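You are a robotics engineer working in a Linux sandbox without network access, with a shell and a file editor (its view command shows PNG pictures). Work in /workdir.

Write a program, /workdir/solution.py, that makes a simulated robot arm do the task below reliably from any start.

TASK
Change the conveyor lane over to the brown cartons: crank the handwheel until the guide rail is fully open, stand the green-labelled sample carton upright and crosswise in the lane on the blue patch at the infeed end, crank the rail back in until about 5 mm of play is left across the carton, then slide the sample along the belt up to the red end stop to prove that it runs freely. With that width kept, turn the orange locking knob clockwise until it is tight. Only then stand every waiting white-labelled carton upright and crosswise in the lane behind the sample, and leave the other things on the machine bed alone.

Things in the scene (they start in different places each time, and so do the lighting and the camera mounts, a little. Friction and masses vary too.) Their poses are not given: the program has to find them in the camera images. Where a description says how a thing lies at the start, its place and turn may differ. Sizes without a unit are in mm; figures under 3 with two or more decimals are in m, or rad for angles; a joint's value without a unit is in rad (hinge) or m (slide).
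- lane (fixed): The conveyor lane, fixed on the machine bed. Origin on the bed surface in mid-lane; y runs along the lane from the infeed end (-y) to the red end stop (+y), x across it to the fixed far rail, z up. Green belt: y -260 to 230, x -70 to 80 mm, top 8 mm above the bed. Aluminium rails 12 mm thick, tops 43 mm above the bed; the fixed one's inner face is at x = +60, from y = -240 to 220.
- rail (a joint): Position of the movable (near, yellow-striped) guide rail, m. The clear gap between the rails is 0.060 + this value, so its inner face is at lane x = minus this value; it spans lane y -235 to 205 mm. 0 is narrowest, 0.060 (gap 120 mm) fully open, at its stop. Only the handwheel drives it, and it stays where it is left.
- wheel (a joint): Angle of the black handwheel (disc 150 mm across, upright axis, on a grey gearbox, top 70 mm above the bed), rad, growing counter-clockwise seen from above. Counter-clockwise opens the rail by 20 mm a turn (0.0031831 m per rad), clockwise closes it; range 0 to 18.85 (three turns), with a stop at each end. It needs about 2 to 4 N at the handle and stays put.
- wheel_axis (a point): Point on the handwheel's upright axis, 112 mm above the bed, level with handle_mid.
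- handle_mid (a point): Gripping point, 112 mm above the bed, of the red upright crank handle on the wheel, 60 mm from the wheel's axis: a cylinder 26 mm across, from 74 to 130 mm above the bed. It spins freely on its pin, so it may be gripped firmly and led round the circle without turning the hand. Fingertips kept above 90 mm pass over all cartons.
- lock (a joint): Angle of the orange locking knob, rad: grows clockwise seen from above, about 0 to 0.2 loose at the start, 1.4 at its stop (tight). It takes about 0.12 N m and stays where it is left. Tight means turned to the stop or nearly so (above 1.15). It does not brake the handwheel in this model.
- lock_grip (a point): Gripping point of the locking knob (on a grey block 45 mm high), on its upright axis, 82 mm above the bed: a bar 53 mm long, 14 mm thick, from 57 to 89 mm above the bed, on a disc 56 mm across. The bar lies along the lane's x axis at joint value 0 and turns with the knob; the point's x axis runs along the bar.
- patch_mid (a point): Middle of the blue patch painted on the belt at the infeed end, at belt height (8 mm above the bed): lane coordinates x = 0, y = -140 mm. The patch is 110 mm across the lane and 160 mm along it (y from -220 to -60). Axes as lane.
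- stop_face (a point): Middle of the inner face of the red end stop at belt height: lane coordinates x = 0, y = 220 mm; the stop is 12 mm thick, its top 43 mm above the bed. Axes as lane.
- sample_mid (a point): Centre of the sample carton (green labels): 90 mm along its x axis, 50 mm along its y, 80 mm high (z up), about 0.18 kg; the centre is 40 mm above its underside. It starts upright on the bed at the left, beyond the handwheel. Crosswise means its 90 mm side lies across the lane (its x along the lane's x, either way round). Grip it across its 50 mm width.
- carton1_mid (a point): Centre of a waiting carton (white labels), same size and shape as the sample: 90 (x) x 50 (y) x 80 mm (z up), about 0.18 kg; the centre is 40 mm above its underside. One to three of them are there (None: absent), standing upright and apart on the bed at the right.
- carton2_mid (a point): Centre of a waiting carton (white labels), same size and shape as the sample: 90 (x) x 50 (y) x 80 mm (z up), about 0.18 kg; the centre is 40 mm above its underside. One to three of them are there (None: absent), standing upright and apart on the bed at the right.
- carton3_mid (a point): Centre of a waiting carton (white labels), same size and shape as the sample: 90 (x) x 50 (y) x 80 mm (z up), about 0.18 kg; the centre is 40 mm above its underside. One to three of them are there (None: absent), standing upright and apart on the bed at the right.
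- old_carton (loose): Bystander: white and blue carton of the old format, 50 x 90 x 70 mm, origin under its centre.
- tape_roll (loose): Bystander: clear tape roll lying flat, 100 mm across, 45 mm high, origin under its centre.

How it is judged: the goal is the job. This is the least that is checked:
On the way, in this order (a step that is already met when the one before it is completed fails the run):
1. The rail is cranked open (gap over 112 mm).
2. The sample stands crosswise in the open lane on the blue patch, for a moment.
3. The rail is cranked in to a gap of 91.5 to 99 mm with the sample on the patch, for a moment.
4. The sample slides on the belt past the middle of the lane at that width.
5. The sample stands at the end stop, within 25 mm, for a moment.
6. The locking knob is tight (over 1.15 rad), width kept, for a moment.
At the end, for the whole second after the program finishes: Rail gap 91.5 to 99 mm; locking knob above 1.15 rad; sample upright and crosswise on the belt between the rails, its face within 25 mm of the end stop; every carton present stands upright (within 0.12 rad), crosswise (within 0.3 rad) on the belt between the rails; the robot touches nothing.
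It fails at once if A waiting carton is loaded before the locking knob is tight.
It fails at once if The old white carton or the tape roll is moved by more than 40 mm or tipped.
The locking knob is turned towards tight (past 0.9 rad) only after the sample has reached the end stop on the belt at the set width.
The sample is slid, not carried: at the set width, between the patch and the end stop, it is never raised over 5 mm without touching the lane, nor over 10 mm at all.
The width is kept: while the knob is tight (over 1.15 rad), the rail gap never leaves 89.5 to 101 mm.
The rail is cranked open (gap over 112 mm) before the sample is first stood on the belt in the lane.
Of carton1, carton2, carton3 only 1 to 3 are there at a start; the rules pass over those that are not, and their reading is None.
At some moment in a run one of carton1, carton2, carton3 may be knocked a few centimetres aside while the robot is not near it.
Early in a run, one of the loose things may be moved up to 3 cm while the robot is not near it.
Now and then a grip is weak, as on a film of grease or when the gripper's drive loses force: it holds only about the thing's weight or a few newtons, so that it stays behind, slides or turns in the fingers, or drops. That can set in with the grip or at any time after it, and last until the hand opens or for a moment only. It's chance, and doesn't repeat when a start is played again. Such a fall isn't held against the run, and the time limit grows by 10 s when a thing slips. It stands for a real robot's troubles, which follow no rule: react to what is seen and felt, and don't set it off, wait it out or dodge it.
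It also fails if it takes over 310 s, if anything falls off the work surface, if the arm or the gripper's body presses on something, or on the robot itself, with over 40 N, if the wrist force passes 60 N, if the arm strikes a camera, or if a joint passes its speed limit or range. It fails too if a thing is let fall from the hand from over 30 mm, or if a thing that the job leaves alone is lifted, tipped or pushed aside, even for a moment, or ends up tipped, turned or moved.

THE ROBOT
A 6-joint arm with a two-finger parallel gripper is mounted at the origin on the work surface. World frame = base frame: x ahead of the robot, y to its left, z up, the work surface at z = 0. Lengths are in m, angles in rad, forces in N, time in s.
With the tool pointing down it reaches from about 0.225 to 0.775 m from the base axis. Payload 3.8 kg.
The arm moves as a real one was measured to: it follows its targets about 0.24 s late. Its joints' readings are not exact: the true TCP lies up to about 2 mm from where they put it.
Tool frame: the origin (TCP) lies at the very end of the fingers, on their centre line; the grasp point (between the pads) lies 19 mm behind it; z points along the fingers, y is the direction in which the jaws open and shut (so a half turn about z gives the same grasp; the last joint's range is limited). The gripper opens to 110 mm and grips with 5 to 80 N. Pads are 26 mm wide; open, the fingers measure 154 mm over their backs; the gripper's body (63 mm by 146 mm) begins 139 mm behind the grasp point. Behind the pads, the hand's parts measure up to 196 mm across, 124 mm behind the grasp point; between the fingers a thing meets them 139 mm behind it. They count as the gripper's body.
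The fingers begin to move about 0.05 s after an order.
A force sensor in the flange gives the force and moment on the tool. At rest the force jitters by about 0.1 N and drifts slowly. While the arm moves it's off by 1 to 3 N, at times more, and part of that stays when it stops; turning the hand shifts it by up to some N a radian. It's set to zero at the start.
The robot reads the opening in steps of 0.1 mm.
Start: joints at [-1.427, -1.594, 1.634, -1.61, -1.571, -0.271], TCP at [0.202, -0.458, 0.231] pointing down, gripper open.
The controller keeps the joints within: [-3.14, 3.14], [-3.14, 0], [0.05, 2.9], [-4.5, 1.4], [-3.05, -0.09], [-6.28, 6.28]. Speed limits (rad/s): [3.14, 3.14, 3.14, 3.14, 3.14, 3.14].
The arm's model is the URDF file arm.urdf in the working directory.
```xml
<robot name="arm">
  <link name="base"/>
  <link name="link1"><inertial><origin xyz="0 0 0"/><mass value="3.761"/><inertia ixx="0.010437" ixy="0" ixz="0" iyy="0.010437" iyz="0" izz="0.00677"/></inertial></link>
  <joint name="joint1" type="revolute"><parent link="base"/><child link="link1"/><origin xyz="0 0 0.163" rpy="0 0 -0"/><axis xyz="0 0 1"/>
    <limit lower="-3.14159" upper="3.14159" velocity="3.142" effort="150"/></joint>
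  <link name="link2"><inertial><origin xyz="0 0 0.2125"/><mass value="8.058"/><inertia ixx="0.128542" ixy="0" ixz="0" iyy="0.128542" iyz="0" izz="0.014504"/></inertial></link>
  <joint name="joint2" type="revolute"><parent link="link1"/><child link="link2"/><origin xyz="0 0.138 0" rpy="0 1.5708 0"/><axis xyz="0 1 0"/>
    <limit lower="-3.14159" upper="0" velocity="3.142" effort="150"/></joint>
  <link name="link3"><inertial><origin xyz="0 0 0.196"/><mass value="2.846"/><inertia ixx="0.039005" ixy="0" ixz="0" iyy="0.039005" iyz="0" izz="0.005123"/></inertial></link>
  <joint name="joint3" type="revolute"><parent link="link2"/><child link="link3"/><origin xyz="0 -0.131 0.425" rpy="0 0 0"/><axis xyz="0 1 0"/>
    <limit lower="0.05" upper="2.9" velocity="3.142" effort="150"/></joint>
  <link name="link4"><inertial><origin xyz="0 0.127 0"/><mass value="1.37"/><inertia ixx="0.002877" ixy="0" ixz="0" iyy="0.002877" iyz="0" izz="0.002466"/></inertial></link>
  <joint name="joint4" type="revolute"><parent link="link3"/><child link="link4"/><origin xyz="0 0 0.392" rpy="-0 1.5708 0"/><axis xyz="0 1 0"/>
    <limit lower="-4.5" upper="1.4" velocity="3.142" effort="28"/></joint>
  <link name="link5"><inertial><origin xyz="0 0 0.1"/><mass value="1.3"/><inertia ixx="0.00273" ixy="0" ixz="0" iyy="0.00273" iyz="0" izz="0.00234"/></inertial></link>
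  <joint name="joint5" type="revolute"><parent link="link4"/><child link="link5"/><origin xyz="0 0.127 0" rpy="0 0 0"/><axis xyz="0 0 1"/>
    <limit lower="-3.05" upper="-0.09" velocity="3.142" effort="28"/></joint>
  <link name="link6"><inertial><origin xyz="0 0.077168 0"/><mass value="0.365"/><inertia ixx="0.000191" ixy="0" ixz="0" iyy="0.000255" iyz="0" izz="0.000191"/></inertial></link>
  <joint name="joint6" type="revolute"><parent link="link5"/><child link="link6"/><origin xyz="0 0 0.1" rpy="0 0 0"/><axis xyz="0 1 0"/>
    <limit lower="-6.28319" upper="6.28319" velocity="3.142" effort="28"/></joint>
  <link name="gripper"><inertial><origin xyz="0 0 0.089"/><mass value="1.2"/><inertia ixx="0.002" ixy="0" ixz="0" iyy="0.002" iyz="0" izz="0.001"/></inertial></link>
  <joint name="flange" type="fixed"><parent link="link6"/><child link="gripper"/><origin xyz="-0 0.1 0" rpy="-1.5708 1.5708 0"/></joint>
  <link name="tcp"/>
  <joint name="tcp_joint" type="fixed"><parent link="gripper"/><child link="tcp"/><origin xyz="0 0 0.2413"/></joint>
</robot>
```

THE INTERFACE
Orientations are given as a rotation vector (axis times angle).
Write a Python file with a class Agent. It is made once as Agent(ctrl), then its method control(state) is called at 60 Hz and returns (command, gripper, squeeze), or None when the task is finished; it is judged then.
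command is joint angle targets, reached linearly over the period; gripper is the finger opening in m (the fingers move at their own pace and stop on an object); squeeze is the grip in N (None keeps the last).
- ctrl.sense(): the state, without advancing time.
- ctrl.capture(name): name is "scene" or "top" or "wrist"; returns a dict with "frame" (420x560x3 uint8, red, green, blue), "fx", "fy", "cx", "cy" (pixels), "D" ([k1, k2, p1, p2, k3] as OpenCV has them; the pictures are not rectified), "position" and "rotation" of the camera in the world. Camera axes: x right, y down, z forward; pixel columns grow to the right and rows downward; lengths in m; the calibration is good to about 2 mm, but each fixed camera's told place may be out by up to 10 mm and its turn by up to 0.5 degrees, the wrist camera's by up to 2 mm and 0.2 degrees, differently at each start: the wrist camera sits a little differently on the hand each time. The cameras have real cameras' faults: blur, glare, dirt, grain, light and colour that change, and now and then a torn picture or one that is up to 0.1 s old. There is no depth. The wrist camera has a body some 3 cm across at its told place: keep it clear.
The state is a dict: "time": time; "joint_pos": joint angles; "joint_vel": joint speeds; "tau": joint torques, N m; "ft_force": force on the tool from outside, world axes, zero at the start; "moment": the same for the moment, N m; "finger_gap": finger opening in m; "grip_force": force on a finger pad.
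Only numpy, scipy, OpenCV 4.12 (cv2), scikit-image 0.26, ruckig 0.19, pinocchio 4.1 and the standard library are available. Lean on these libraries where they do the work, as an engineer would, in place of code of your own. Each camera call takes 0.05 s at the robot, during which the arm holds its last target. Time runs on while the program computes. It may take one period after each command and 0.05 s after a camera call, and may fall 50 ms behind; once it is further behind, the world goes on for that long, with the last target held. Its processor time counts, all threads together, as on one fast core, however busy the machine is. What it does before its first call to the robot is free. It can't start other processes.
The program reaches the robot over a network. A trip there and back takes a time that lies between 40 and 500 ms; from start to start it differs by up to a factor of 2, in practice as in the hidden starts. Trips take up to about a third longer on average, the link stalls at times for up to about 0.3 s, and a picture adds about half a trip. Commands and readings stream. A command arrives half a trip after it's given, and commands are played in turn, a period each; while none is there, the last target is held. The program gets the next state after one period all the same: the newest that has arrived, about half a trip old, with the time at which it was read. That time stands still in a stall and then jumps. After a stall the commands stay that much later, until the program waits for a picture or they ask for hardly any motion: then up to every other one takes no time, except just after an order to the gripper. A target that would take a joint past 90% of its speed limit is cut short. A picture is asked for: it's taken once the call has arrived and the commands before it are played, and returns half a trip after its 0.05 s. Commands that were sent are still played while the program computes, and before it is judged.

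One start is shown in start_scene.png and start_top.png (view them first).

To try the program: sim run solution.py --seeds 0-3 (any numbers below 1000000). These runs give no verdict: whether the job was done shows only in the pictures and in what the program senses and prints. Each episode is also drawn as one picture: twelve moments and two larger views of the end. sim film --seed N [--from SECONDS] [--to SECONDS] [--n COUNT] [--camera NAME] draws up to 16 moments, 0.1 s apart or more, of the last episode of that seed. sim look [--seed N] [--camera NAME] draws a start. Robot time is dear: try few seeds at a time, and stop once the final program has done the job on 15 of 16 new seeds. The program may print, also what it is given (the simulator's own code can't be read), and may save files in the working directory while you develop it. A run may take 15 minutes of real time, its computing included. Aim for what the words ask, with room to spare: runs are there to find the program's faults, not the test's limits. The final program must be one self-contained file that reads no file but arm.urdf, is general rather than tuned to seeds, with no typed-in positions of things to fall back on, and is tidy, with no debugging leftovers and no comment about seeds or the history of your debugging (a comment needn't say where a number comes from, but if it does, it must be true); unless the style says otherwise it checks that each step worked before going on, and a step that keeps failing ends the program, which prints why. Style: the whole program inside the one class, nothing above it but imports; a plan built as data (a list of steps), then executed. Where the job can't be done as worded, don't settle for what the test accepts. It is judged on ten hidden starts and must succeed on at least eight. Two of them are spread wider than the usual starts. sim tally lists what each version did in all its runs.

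View /workdir/start_scene.png

View /workdir/start_top.png

```bash
cd /workdir; ls -la; sim --help; sim run --help; sim look --help; sim film --help; nproc; python -V
```

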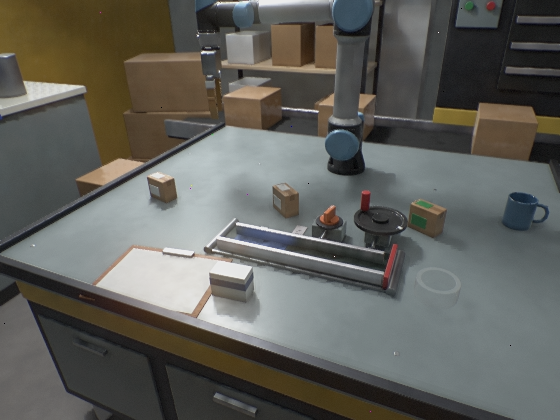

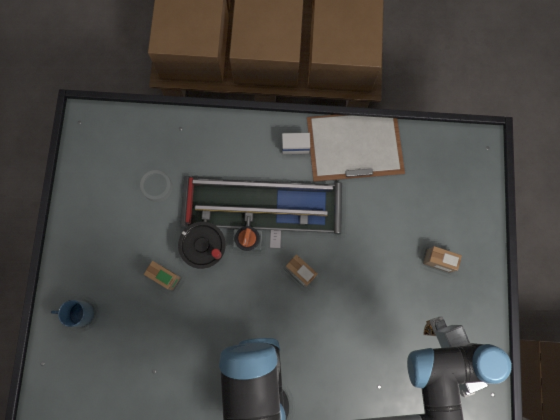

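```text
total 540
drwxr-xr-x  3 agent agent   4096 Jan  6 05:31 .
drwxr-xr-x 23 root  root    4096 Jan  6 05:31 ..
-rw-r--r--  1 agent agent   2853 Jan  1  1970 arm.urdf
drwxr-xr-x  2 agent agent   4096 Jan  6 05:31 pics
-rw-r--r--  1 agent agent 301819 Jan  1  1970 start_scene.png
-rw-r--r--  1 agent agent 231228 Jan  1  1970 start_top.png
usage: sim [-h] {run,look,film,tally} ...

positional arguments:
  {run,look,film,tally}

options:
  -h, --help            show this help message and exit
usage: sim run [-h] [--seeds SEEDS] [--film] program

positional arguments:
  program

options:
  -h, --help     show this help message and exit
  --seeds SEEDS
  --film
usage: sim look [-h] [--seed SEED] [--camera CAMERA]

options:
  -h, --help       show this help message and exit
  --seed SEED
  --camera CAMERA
usage: sim film [-h] [--seed SEED] [--from START] [--to STOP] [--n N]
                [--camera CAMERA]

options:
  -h, --help       show this help message and exit
  --seed SEED
  --from START
  --to STOP
  --n N
  --camera CAMERA
4
Python 3.13.15
```

```bash
cd /workdir; for s in 0 1 2 3 4 5 6 7; do sim look --seed $s --camera top; done; sim look --seed 0 --camera wrist; sim look --seed 0; ls -la pics; sim tally
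```

```text
picture: /workdir/pics/look_1.png
picture: /workdir/pics/look_2.png
picture: /workdir/pics/look_3.png
picture: /workdir/pics/look_4.png
picture: /workdir/pics/look_5.png
picture: /workdir/pics/look_6.png
picture: /workdir/pics/look_7.png
picture: /workdir/pics/look_8.png
picture: /workdir/pics/look_9.png
picture: /workdir/pics/look_10.png
total 2628
drwxr-xr-x 2 agent agent   4096 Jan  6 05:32 .
drwxr-xr-x 3 agent agent   4096 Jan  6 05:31 ..
-rw-r--r-- 1 agent agent 194895 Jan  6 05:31 look_1.png
-rw-r--r-- 1 agent agent 472269 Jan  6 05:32 look_10.png
-rw-r--r-- 1 agent agent 205781 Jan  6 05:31 look_2.png
-rw-r--r-- 1 agent agent 353431 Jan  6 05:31 look_3.png
-rw-r--r-- 1 agent agent 260153 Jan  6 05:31 look_4.png
-rw-r--r-- 1 agent agent 209180 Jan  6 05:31 look_5.png
-rw-r--r-- 1 agent agent 203971 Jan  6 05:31 look_6.png
-rw-r--r-- 1 agent agent 361895 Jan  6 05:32 look_7.png
-rw-r--r-- 1 agent agent 203642 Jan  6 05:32 look_8.png
-rw-r--r-- 1 agent agent 192574 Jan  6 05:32 look_9.png
no runs yet
```

```bash
cd /workdir; python -c "
import cv2,numpy as np
im=[cv2.imread(f'pics/look_{i}.png') for i in range(1,10)]
print([i.shape for i in im])
cv2.imwrite('m.png',np.vstack([np.hstack(im[i:i+3]) for i in (0,3,6)]))"
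```

View /workdir/m.png

```text
[(420, 560, 3), (420, 560, 3), (420, 560, 3), (420, 560, 3), (420, 560, 3), (420, 560, 3), (420, 560, 3), (420, 560, 3), (420, 560, 3)]
```

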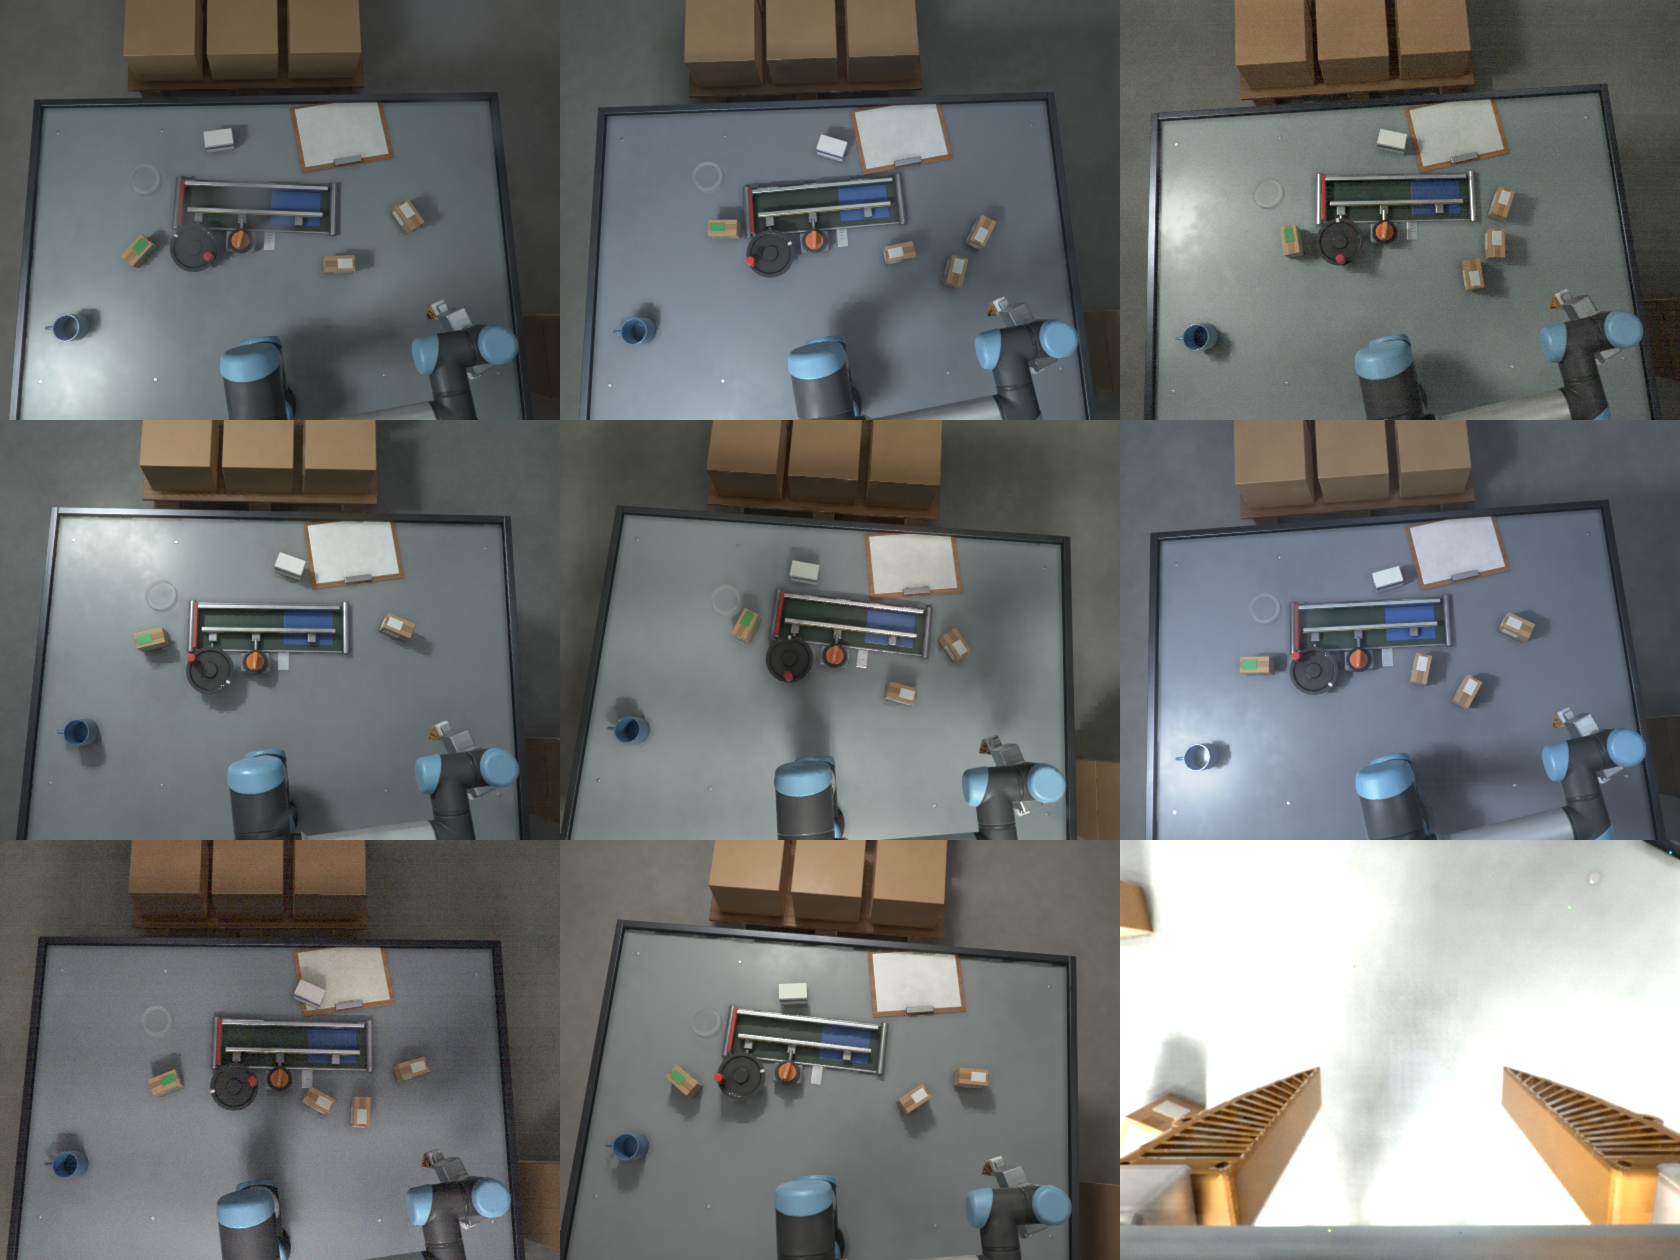

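```bash
cd /workdir; mkdir -p dev data; cat > dev/probe0.py <<'E'
import numpy as np, pinocchio as pin, pickle
class Agent:
    def __init__(s, ctrl):
        np.set_printoptions(precision=4, suppress=True)
        m=pin.buildModelFromUrdf('arm.urdf'); d=m.createData()
        st=ctrl.sense(); print(st)
        pin.framesForwardKinematics(m,d,np.array(st['joint_pos'])); T=d.oMf[m.getFrameId('tcp')]; print(T)
        for n in ('scene','top','wrist'):
            c=ctrl.capture(n); print(n,{k:v for k,v in c.items() if k!='frame'}, ctrl.sense()['time'])
        R=pin.exp3(np.array(c['rotation'])) if np.size(c['rotation'])==3 else np.array(c['rotation'])
        print(T.inverse()*pin.SE3(R,np.array(c['position'])))
    def control(s,st): return None
E
time sim run dev/probe0.py --seeds 0
```

```text
seed 0: ran (1.69 s)
  peaks (forces smoothed over 0.04 s; joint_speed as a share of its limit): {'wrist_N': 0.03, 'joint_speed': 0.0}
  printed:
    {'time': 0.0, 'joint_pos': array([-1.4273, -1.5943,  1.6338, -1.6103, -1.5708, -0.2713]), 'joint_vel': array([ 0.0007, -0.0002, -0.0012, -0.0004, -0.001 , -0.    ]), 'tau': array([  0.0056, -23.3753, -24.566 ,  -2.8209,   0.0057,   0.0026]), 'ft_force': array([0., 0., 0.]), 'moment': array([-0.0001, -0.001 ,  0.0006]), 'grip_force': 0.0, 'finger_gap': 0.11055000000000001}
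      R =
       -0.403004     0.915198 -7.99013e-07
        0.915198     0.403004   4.5905e-06
     4.52322e-06  1.11873e-06           -1
      p =  0.201507 -0.457595  0.231099
    
    scene {'fx': 403.42750000000007, 'fy': 403.2991666666667, 'cx': 281.775, 'cy': 209.22583333333333, 'D': array([ 0.0076, -0.0499, -0.0001, -0.0005,  0.0331]), 'position': array([1.4541, 0.3777, 0.6821]), 'rotation': array([-1.28  , -1.9854,  1.0875])} 0.1083
    top {'fx': 532.7233333333334, 'fy': 532.2683333333334, 'cx': 273.2816666666667, 'cy': 204.41333333333333, 'D': array([0., 0., 0., 0., 0.]), 'position': array([ 0.2728, -0.0143,  1.7019]), 'rotation': array([-2.0893,  2.1388, -0.2157])} 0.2417
    wrist {'fx': 378.34999999999997, 'fy': 378.175, 'cx': 280.375, 'cy': 209.85, 'D': array([-0.028 ,  0.0185,  0.    ,  0.    ,  0.    ]), 'position': array([ 0.2349, -0.5181,  0.453 ]), 'rotation': array([ 0.6352, -3.0174, -0.3153])} 0.3667
      R =
    -9.74256e-05     0.978436     0.206549
              -1 -0.000269046  0.000802805
     0.000841065    -0.206549     0.978436
      p = -0.0688245 0.00623256  -0.221921
1 run

real	0m2.648s
user	0m0.036s
sys	0m0.000s
```

```bash
cd /workdir; mkdir -p looks; for s in $(seq 0 47); do p=$(sim look --seed $s --camera top | cut -d' ' -f2); mv $p looks/top_$s.png; done; python -c "
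import cv2,numpy as np
im=[cv2.imread(f'looks/top_{i}.png')[90:350,70:500] for i in range(8,32)]
cv2.imwrite('m.png',np.vstack([np.hstack(im[i:i+4]) for i in range(0,24,4)]))
cv2.imwrite('z.png',np.vstack([cv2.resize(cv2.imread(f'looks/top_{i}.png')[150:310,110:460],None,fx=4,fy=4,interpolation=cv2.INTER_CUBIC) for i in (1,6)]))"
```

View /workdir/m.png

View /workdir/z.png

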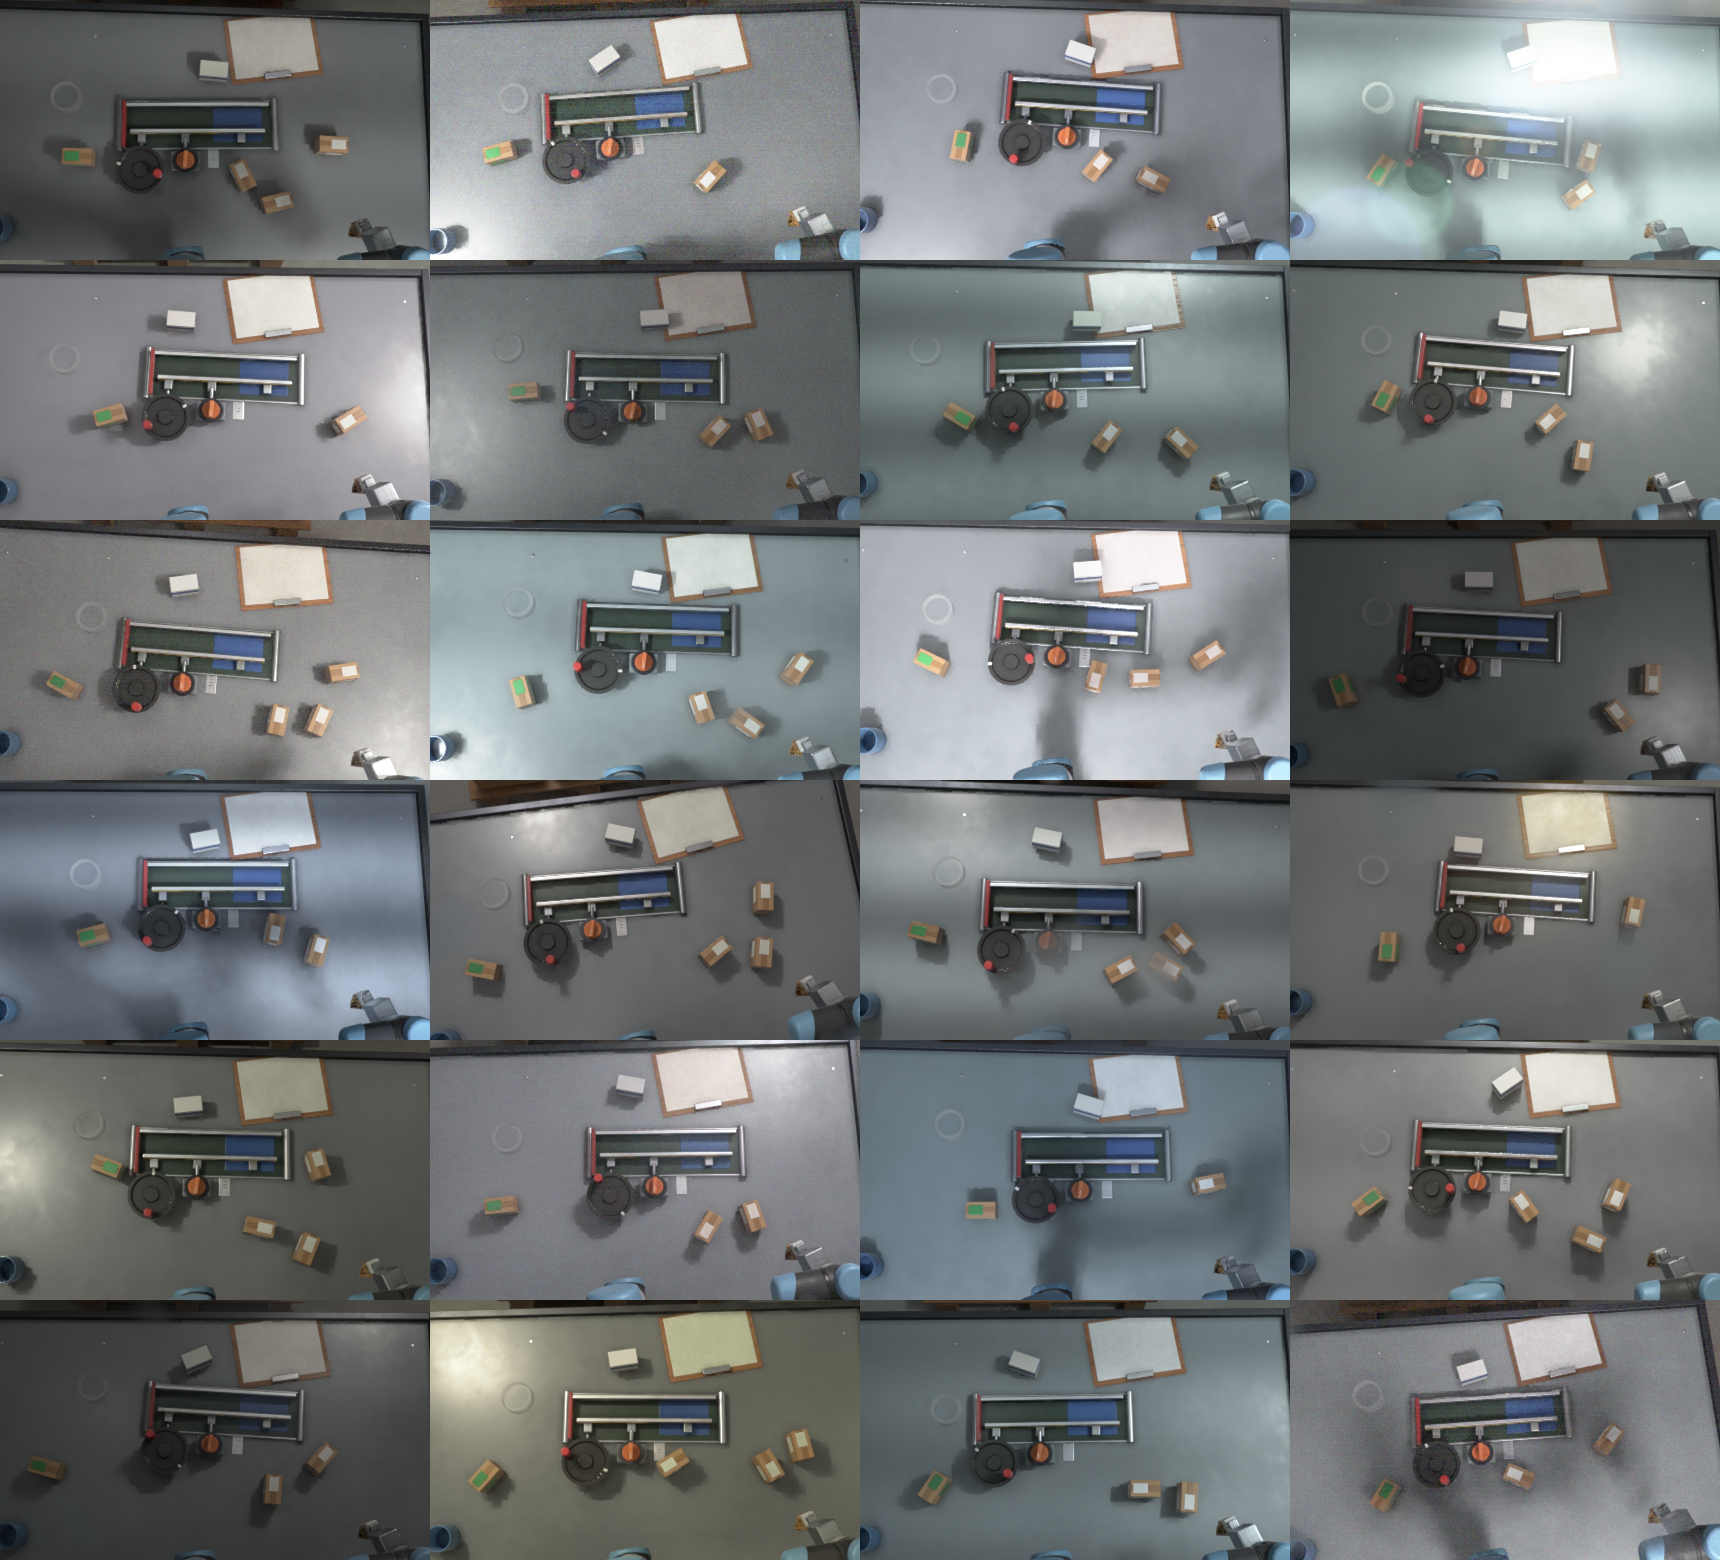

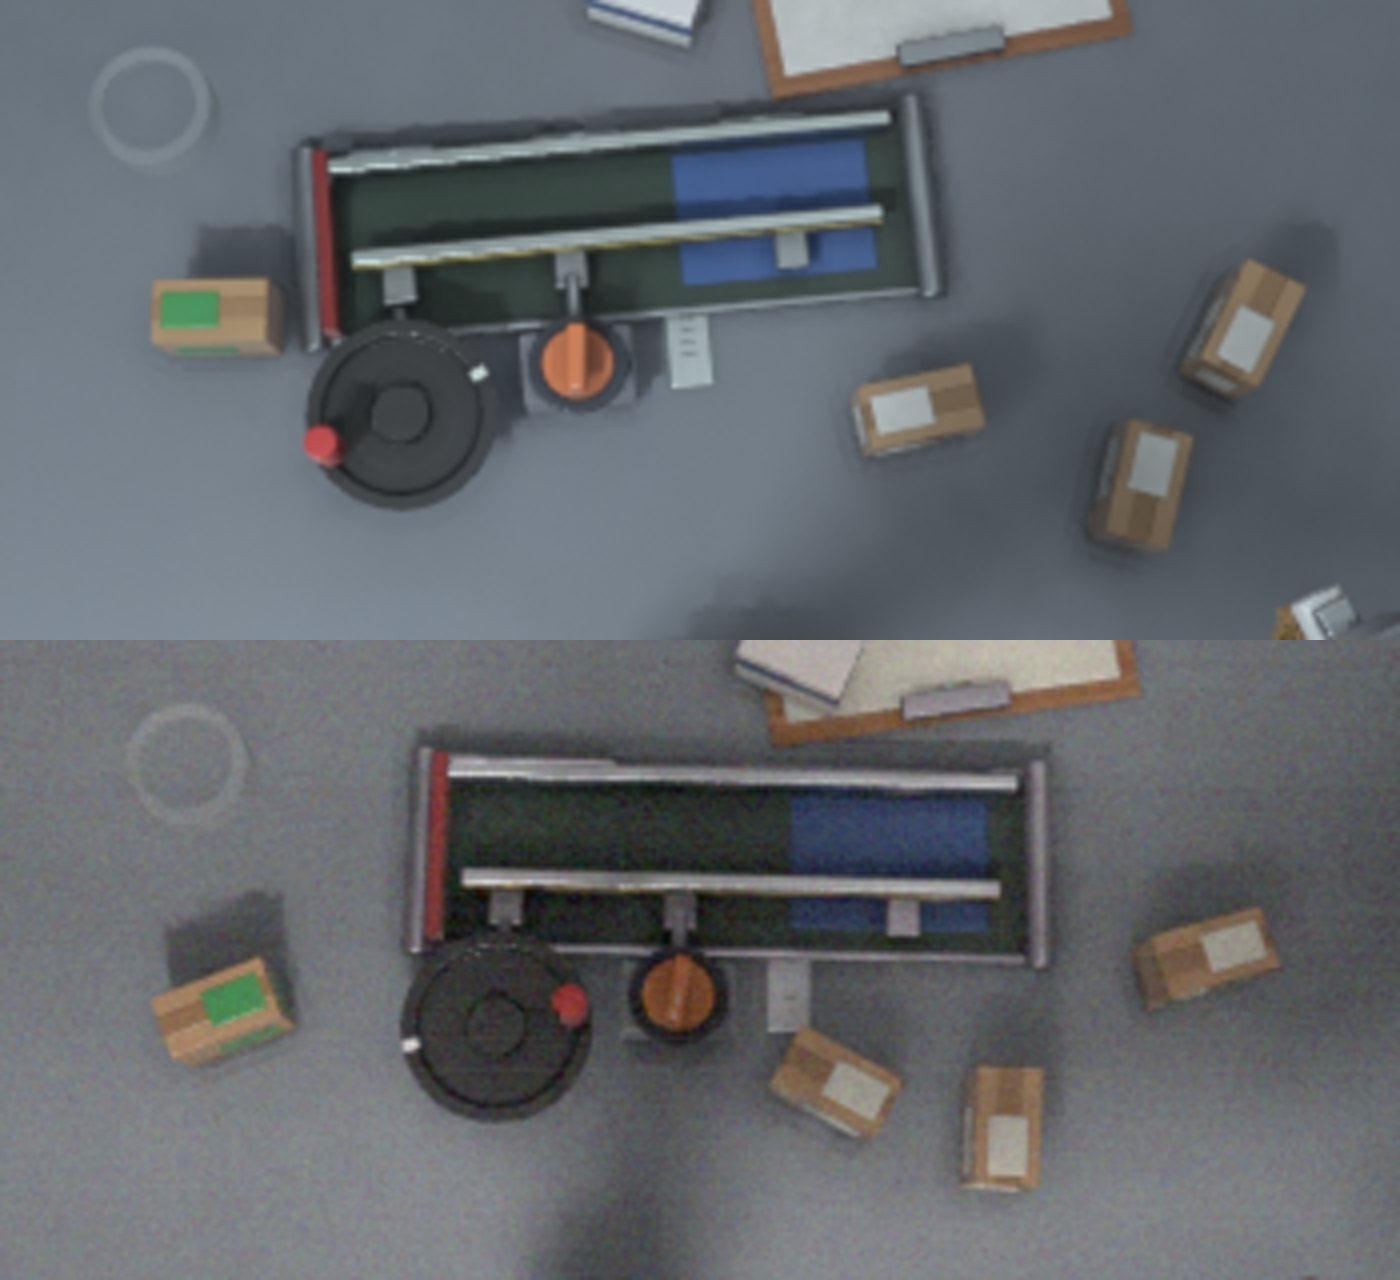

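```bash
cd /workdir; cat > dev/probe1.py <<'E'
import numpy as np, pinocchio as pin, pickle, cv2, ruckig, time
class Agent:
    def __init__(s, ctrl):
        np.set_printoptions(precision=4, suppress=True)
        s.ctrl=ctrl
        s.m=pin.buildModelFromUrdf('arm.urdf'); s.d=s.m.createData(); s.f=s.m.getFrameId('tcp')
        s.st=ctrl.sense(); s.q=np.array(s.st['joint_pos']); T=s.fk(s.q)
        s.pose=np.r_[T.translation,np.arctan2(T.rotation[1,0],T.rotation[0,0])]
        s.g=s.run(); s.shots=[]; s.log=[]; s.open=0.11
    def fk(s,q):
        pin.framesForwardKinematics(s.m,s.d,q); return s.d.oMf[s.f].copy()
    def ik(s,p):
        c,n=np.cos(p[3]),np.sin(p[3]); G=pin.SE3(np.array([[c,n,0],[n,-c,0],[0,0,-1.]]),p[:3].copy())
        q=s.q.copy()
        for _ in range(4):
            e=pin.log6(s.fk(q).actInv(G)).vector
            q+=np.linalg.solve(pin.computeFrameJacobian(s.m,s.d,q,s.f),e)
        return q
    def move(s,p):
        o=ruckig.Ruckig(4,1/60); i=ruckig.InputParameter(4); t=ruckig.Trajectory(4)
        i.current_position=list(s.pose); i.target_position=list(p); i.max_velocity=[.4,.4,.3,1.5]; i.max_acceleration=[1,1,1,4]; i.max_jerk=[6,6,6,25]
        o.calculate(i,t)
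        for k in range(1,int(t.duration*60)+2):
            s.pose=np.array(t.at_time(min(k/60,t.duration))[0]); s.q=s.ik(s.pose); yield
        for k in range(40): yield
    def shot(s,n):
        c=s.ctrl.capture(n); c['name']=n; c['pose']=s.pose.copy(); s.shots.append(c)
        if n=='wrist':
            X=s.fk(np.array(s.ctrl.sense()['joint_pos'])).inverse()*pin.SE3(pin.exp3(np.array(c['rotation'])),np.array(c['position']))
            print(X.translation,pin.log3(X.rotation))
        return c
    def run(s):
        c=s.shot('top'); s.shot('scene')
        f=cv2.GaussianBlur(c['frame'].astype(np.float32),(0,0),2); g=(f[...,1]-np.maximum(f[...,0],f[...,2]))/(f.sum(2)+60)
        v,u=np.unravel_index(g.argmax(),g.shape); r=pin.exp3(np.array(c['rotation']))@[(u-c['cx'])/c['fx'],(v-c['cy'])/c['fy'],1]
        P=c['position']+r*(0.08-c['position'][2])/r[2]
        for p in ([.40,-.25,.28],[.52,-.1,.16],[.52,.03,.28],[.52,.16,.16],[.42,.16,.17],[P[0]-.04,P[1],.16]):
            yield from s.move(np.r_[p,np.pi]); s.shot('wrist'); s.shot('wrist')
        pickle.dump((s.shots,s.log),open('data/p1_%d.pkl'%(time.time()*1000),'wb'))
    def control(s,st):
        s.st=st; s.log.append((st,s.pose.copy(),s.q.copy()))
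        try: next(s.g)
        except StopIteration: return None
        return s.q,s.open,20
E
time sim run dev/probe1.py --seeds 0-3; ls data
```

```text
seed 0: ran (13.26 s)
  peaks (forces smoothed over 0.04 s; joint_speed as a share of its limit): {'wrist_N': 1.71, 'joint_speed': 0.26}
  printed:
    [-0.0688  0.0062 -0.2219] [-0.164   0.1627 -1.5646]
    [-0.0688  0.0062 -0.2219] [-0.164   0.1627 -1.5648]
    [-0.0688  0.0062 -0.222 ] [-0.164   0.1627 -1.5648]
    [-0.0688  0.0062 -0.2219] [-0.164   0.1627 -1.5648]
    [-0.0688  0.0062 -0.2219] [-0.164   0.1627 -1.5648]
    [-0.0688  0.0062 -0.2219] [-0.164   0.1627 -1.5648]
    [-0.0688  0.0062 -0.222 ] [-0.164   0.1627 -1.5648]
    [-0.0688  0.0062 -0.2219] [-0.164   0.1627 -1.5648]
    [-0.0689  0.0062 -0.2219] [-0.164   0.1627 -1.5648]
    [-0.0688  0.0062 -0.2219] [-0.164   0.1627 -1.5648]
    [-0.0688  0.0062 -0.2219] [-0.164   0.1627 -1.5648]
    [-0.0688  0.0062 -0.2219] [-0.164   0.1627 -1.5648]
seed 1: ran (13.78 s)
  peaks (forces smoothed over 0.04 s; joint_speed as a share of its limit): {'wrist_N': 1.66, 'joint_speed': 0.26}
  printed:
    [-0.0688  0.0062 -0.2219] [-0.164   0.1627 -1.5646]
    [-0.0688  0.0062 -0.2219] [-0.164   0.1627 -1.5648]
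    [-0.0688  0.0062 -0.222 ] [-0.164   0.1627 -1.5648]
    [-0.0688  0.0062 -0.2219] [-0.164   0.1627 -1.5648]
    [-0.0688  0.0062 -0.2219] [-0.164   0.1627 -1.5648]
    [-0.0688  0.0062 -0.2219] [-0.164   0.1627 -1.5648]
    [-0.0688  0.0062 -0.222 ] [-0.164   0.1627 -1.5648]
    [-0.0688  0.0062 -0.2219] [-0.164   0.1627 -1.5648]
    [-0.0689  0.0062 -0.2219] [-0.164   0.1627 -1.5648]
    [-0.0688  0.0062 -0.2219] [-0.164   0.1627 -1.5648]
    [-0.0688  0.0062 -0.2219] [-0.164   0.1627 -1.5648]
    [-0.0688  0.0062 -0.2219] [-0.164   0.1627 -1.5648]
seed 2: ran (13.83 s)
  peaks (forces smoothed over 0.04 s; joint_speed as a share of its limit): {'wrist_N': 1.71, 'joint_speed': 0.26}
  printed:
    [-0.0688  0.0062 -0.2219] [-0.164   0.1627 -1.5646]
    [-0.0688  0.0062 -0.2219] [-0.164   0.1627 -1.5648]
    [-0.0688  0.0062 -0.222 ] [-0.164   0.1627 -1.5648]
    [-0.0688  0.0062 -0.2219] [-0.164   0.1627 -1.5648]
    [-0.0688  0.0062 -0.2219] [-0.164   0.1627 -1.5648]
    [-0.0688  0.0062 -0.2219] [-0.164   0.1627 -1.5648]
    [-0.0688  0.0062 -0.222 ] [-0.164   0.1627 -1.5648]
    [-0.0688  0.0062 -0.2219] [-0.164   0.1627 -1.5648]
    [-0.0689  0.0062 -0.2219] [-0.164   0.1627 -1.5648]
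    [-0.0688  0.0062 -0.2219] [-0.164   0.1627 -1.5648]
    [-0.0688  0.0062 -0.2219] [-0.164   0.1627 -1.5648]
    [-0.0688  0.0062 -0.2219] [-0.164   0.1627 -1.5648]
seed 3: ran (13.65 s)
  peaks (forces smoothed over 0.04 s; joint_speed as a share of its limit): {'wrist_N': 1.71, 'joint_speed': 0.26}
  printed:
    [-0.0688  0.0062 -0.2219] [-0.164   0.1627 -1.5646]
    [-0.0688  0.0062 -0.2219] [-0.164   0.1627 -1.5647]
    [-0.0688  0.0062 -0.222 ] [-0.164   0.1627 -1.5648]
    [-0.0688  0.0062 -0.2219] [-0.164   0.1627 -1.5648]
    [-0.0688  0.0062 -0.2219] [-0.164   0.1627 -1.5648]
    [-0.0688  0.0062 -0.2219] [-0.164   0.1627 -1.5648]
    [-0.0688  0.0062 -0.222 ] [-0.164   0.1627 -1.5648]
    [-0.0688  0.0062 -0.2219] [-0.164   0.1627 -1.5648]
    [-0.0689  0.0062 -0.2219] [-0.164   0.1627 -1.5648]
    [-0.0688  0.0062 -0.2219] [-0.164   0.1627 -1.5648]
    [-0.0688  0.0062 -0.2219] [-0.164   0.1627 -1.5648]
    [-0.0688  0.0062 -0.2219] [-0.164   0.1627 -1.5648]
seed 0 drawn, picture: /workdir/pics/film_5_0.png
seed 1 drawn, picture: /workdir/pics/film_5_1.png
seed 2 drawn, picture: /workdir/pics/film_5_2.png
seed 3 drawn, picture: /workdir/pics/film_5_3.png
4 run
p1_1799213731617.pkl
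p1_1799213731721.pkl
p1_1799213731767.pkl
p1_1799213732029.pkl

real	0m14.554s
user	0m0.029s
sys	0m0.008s
```

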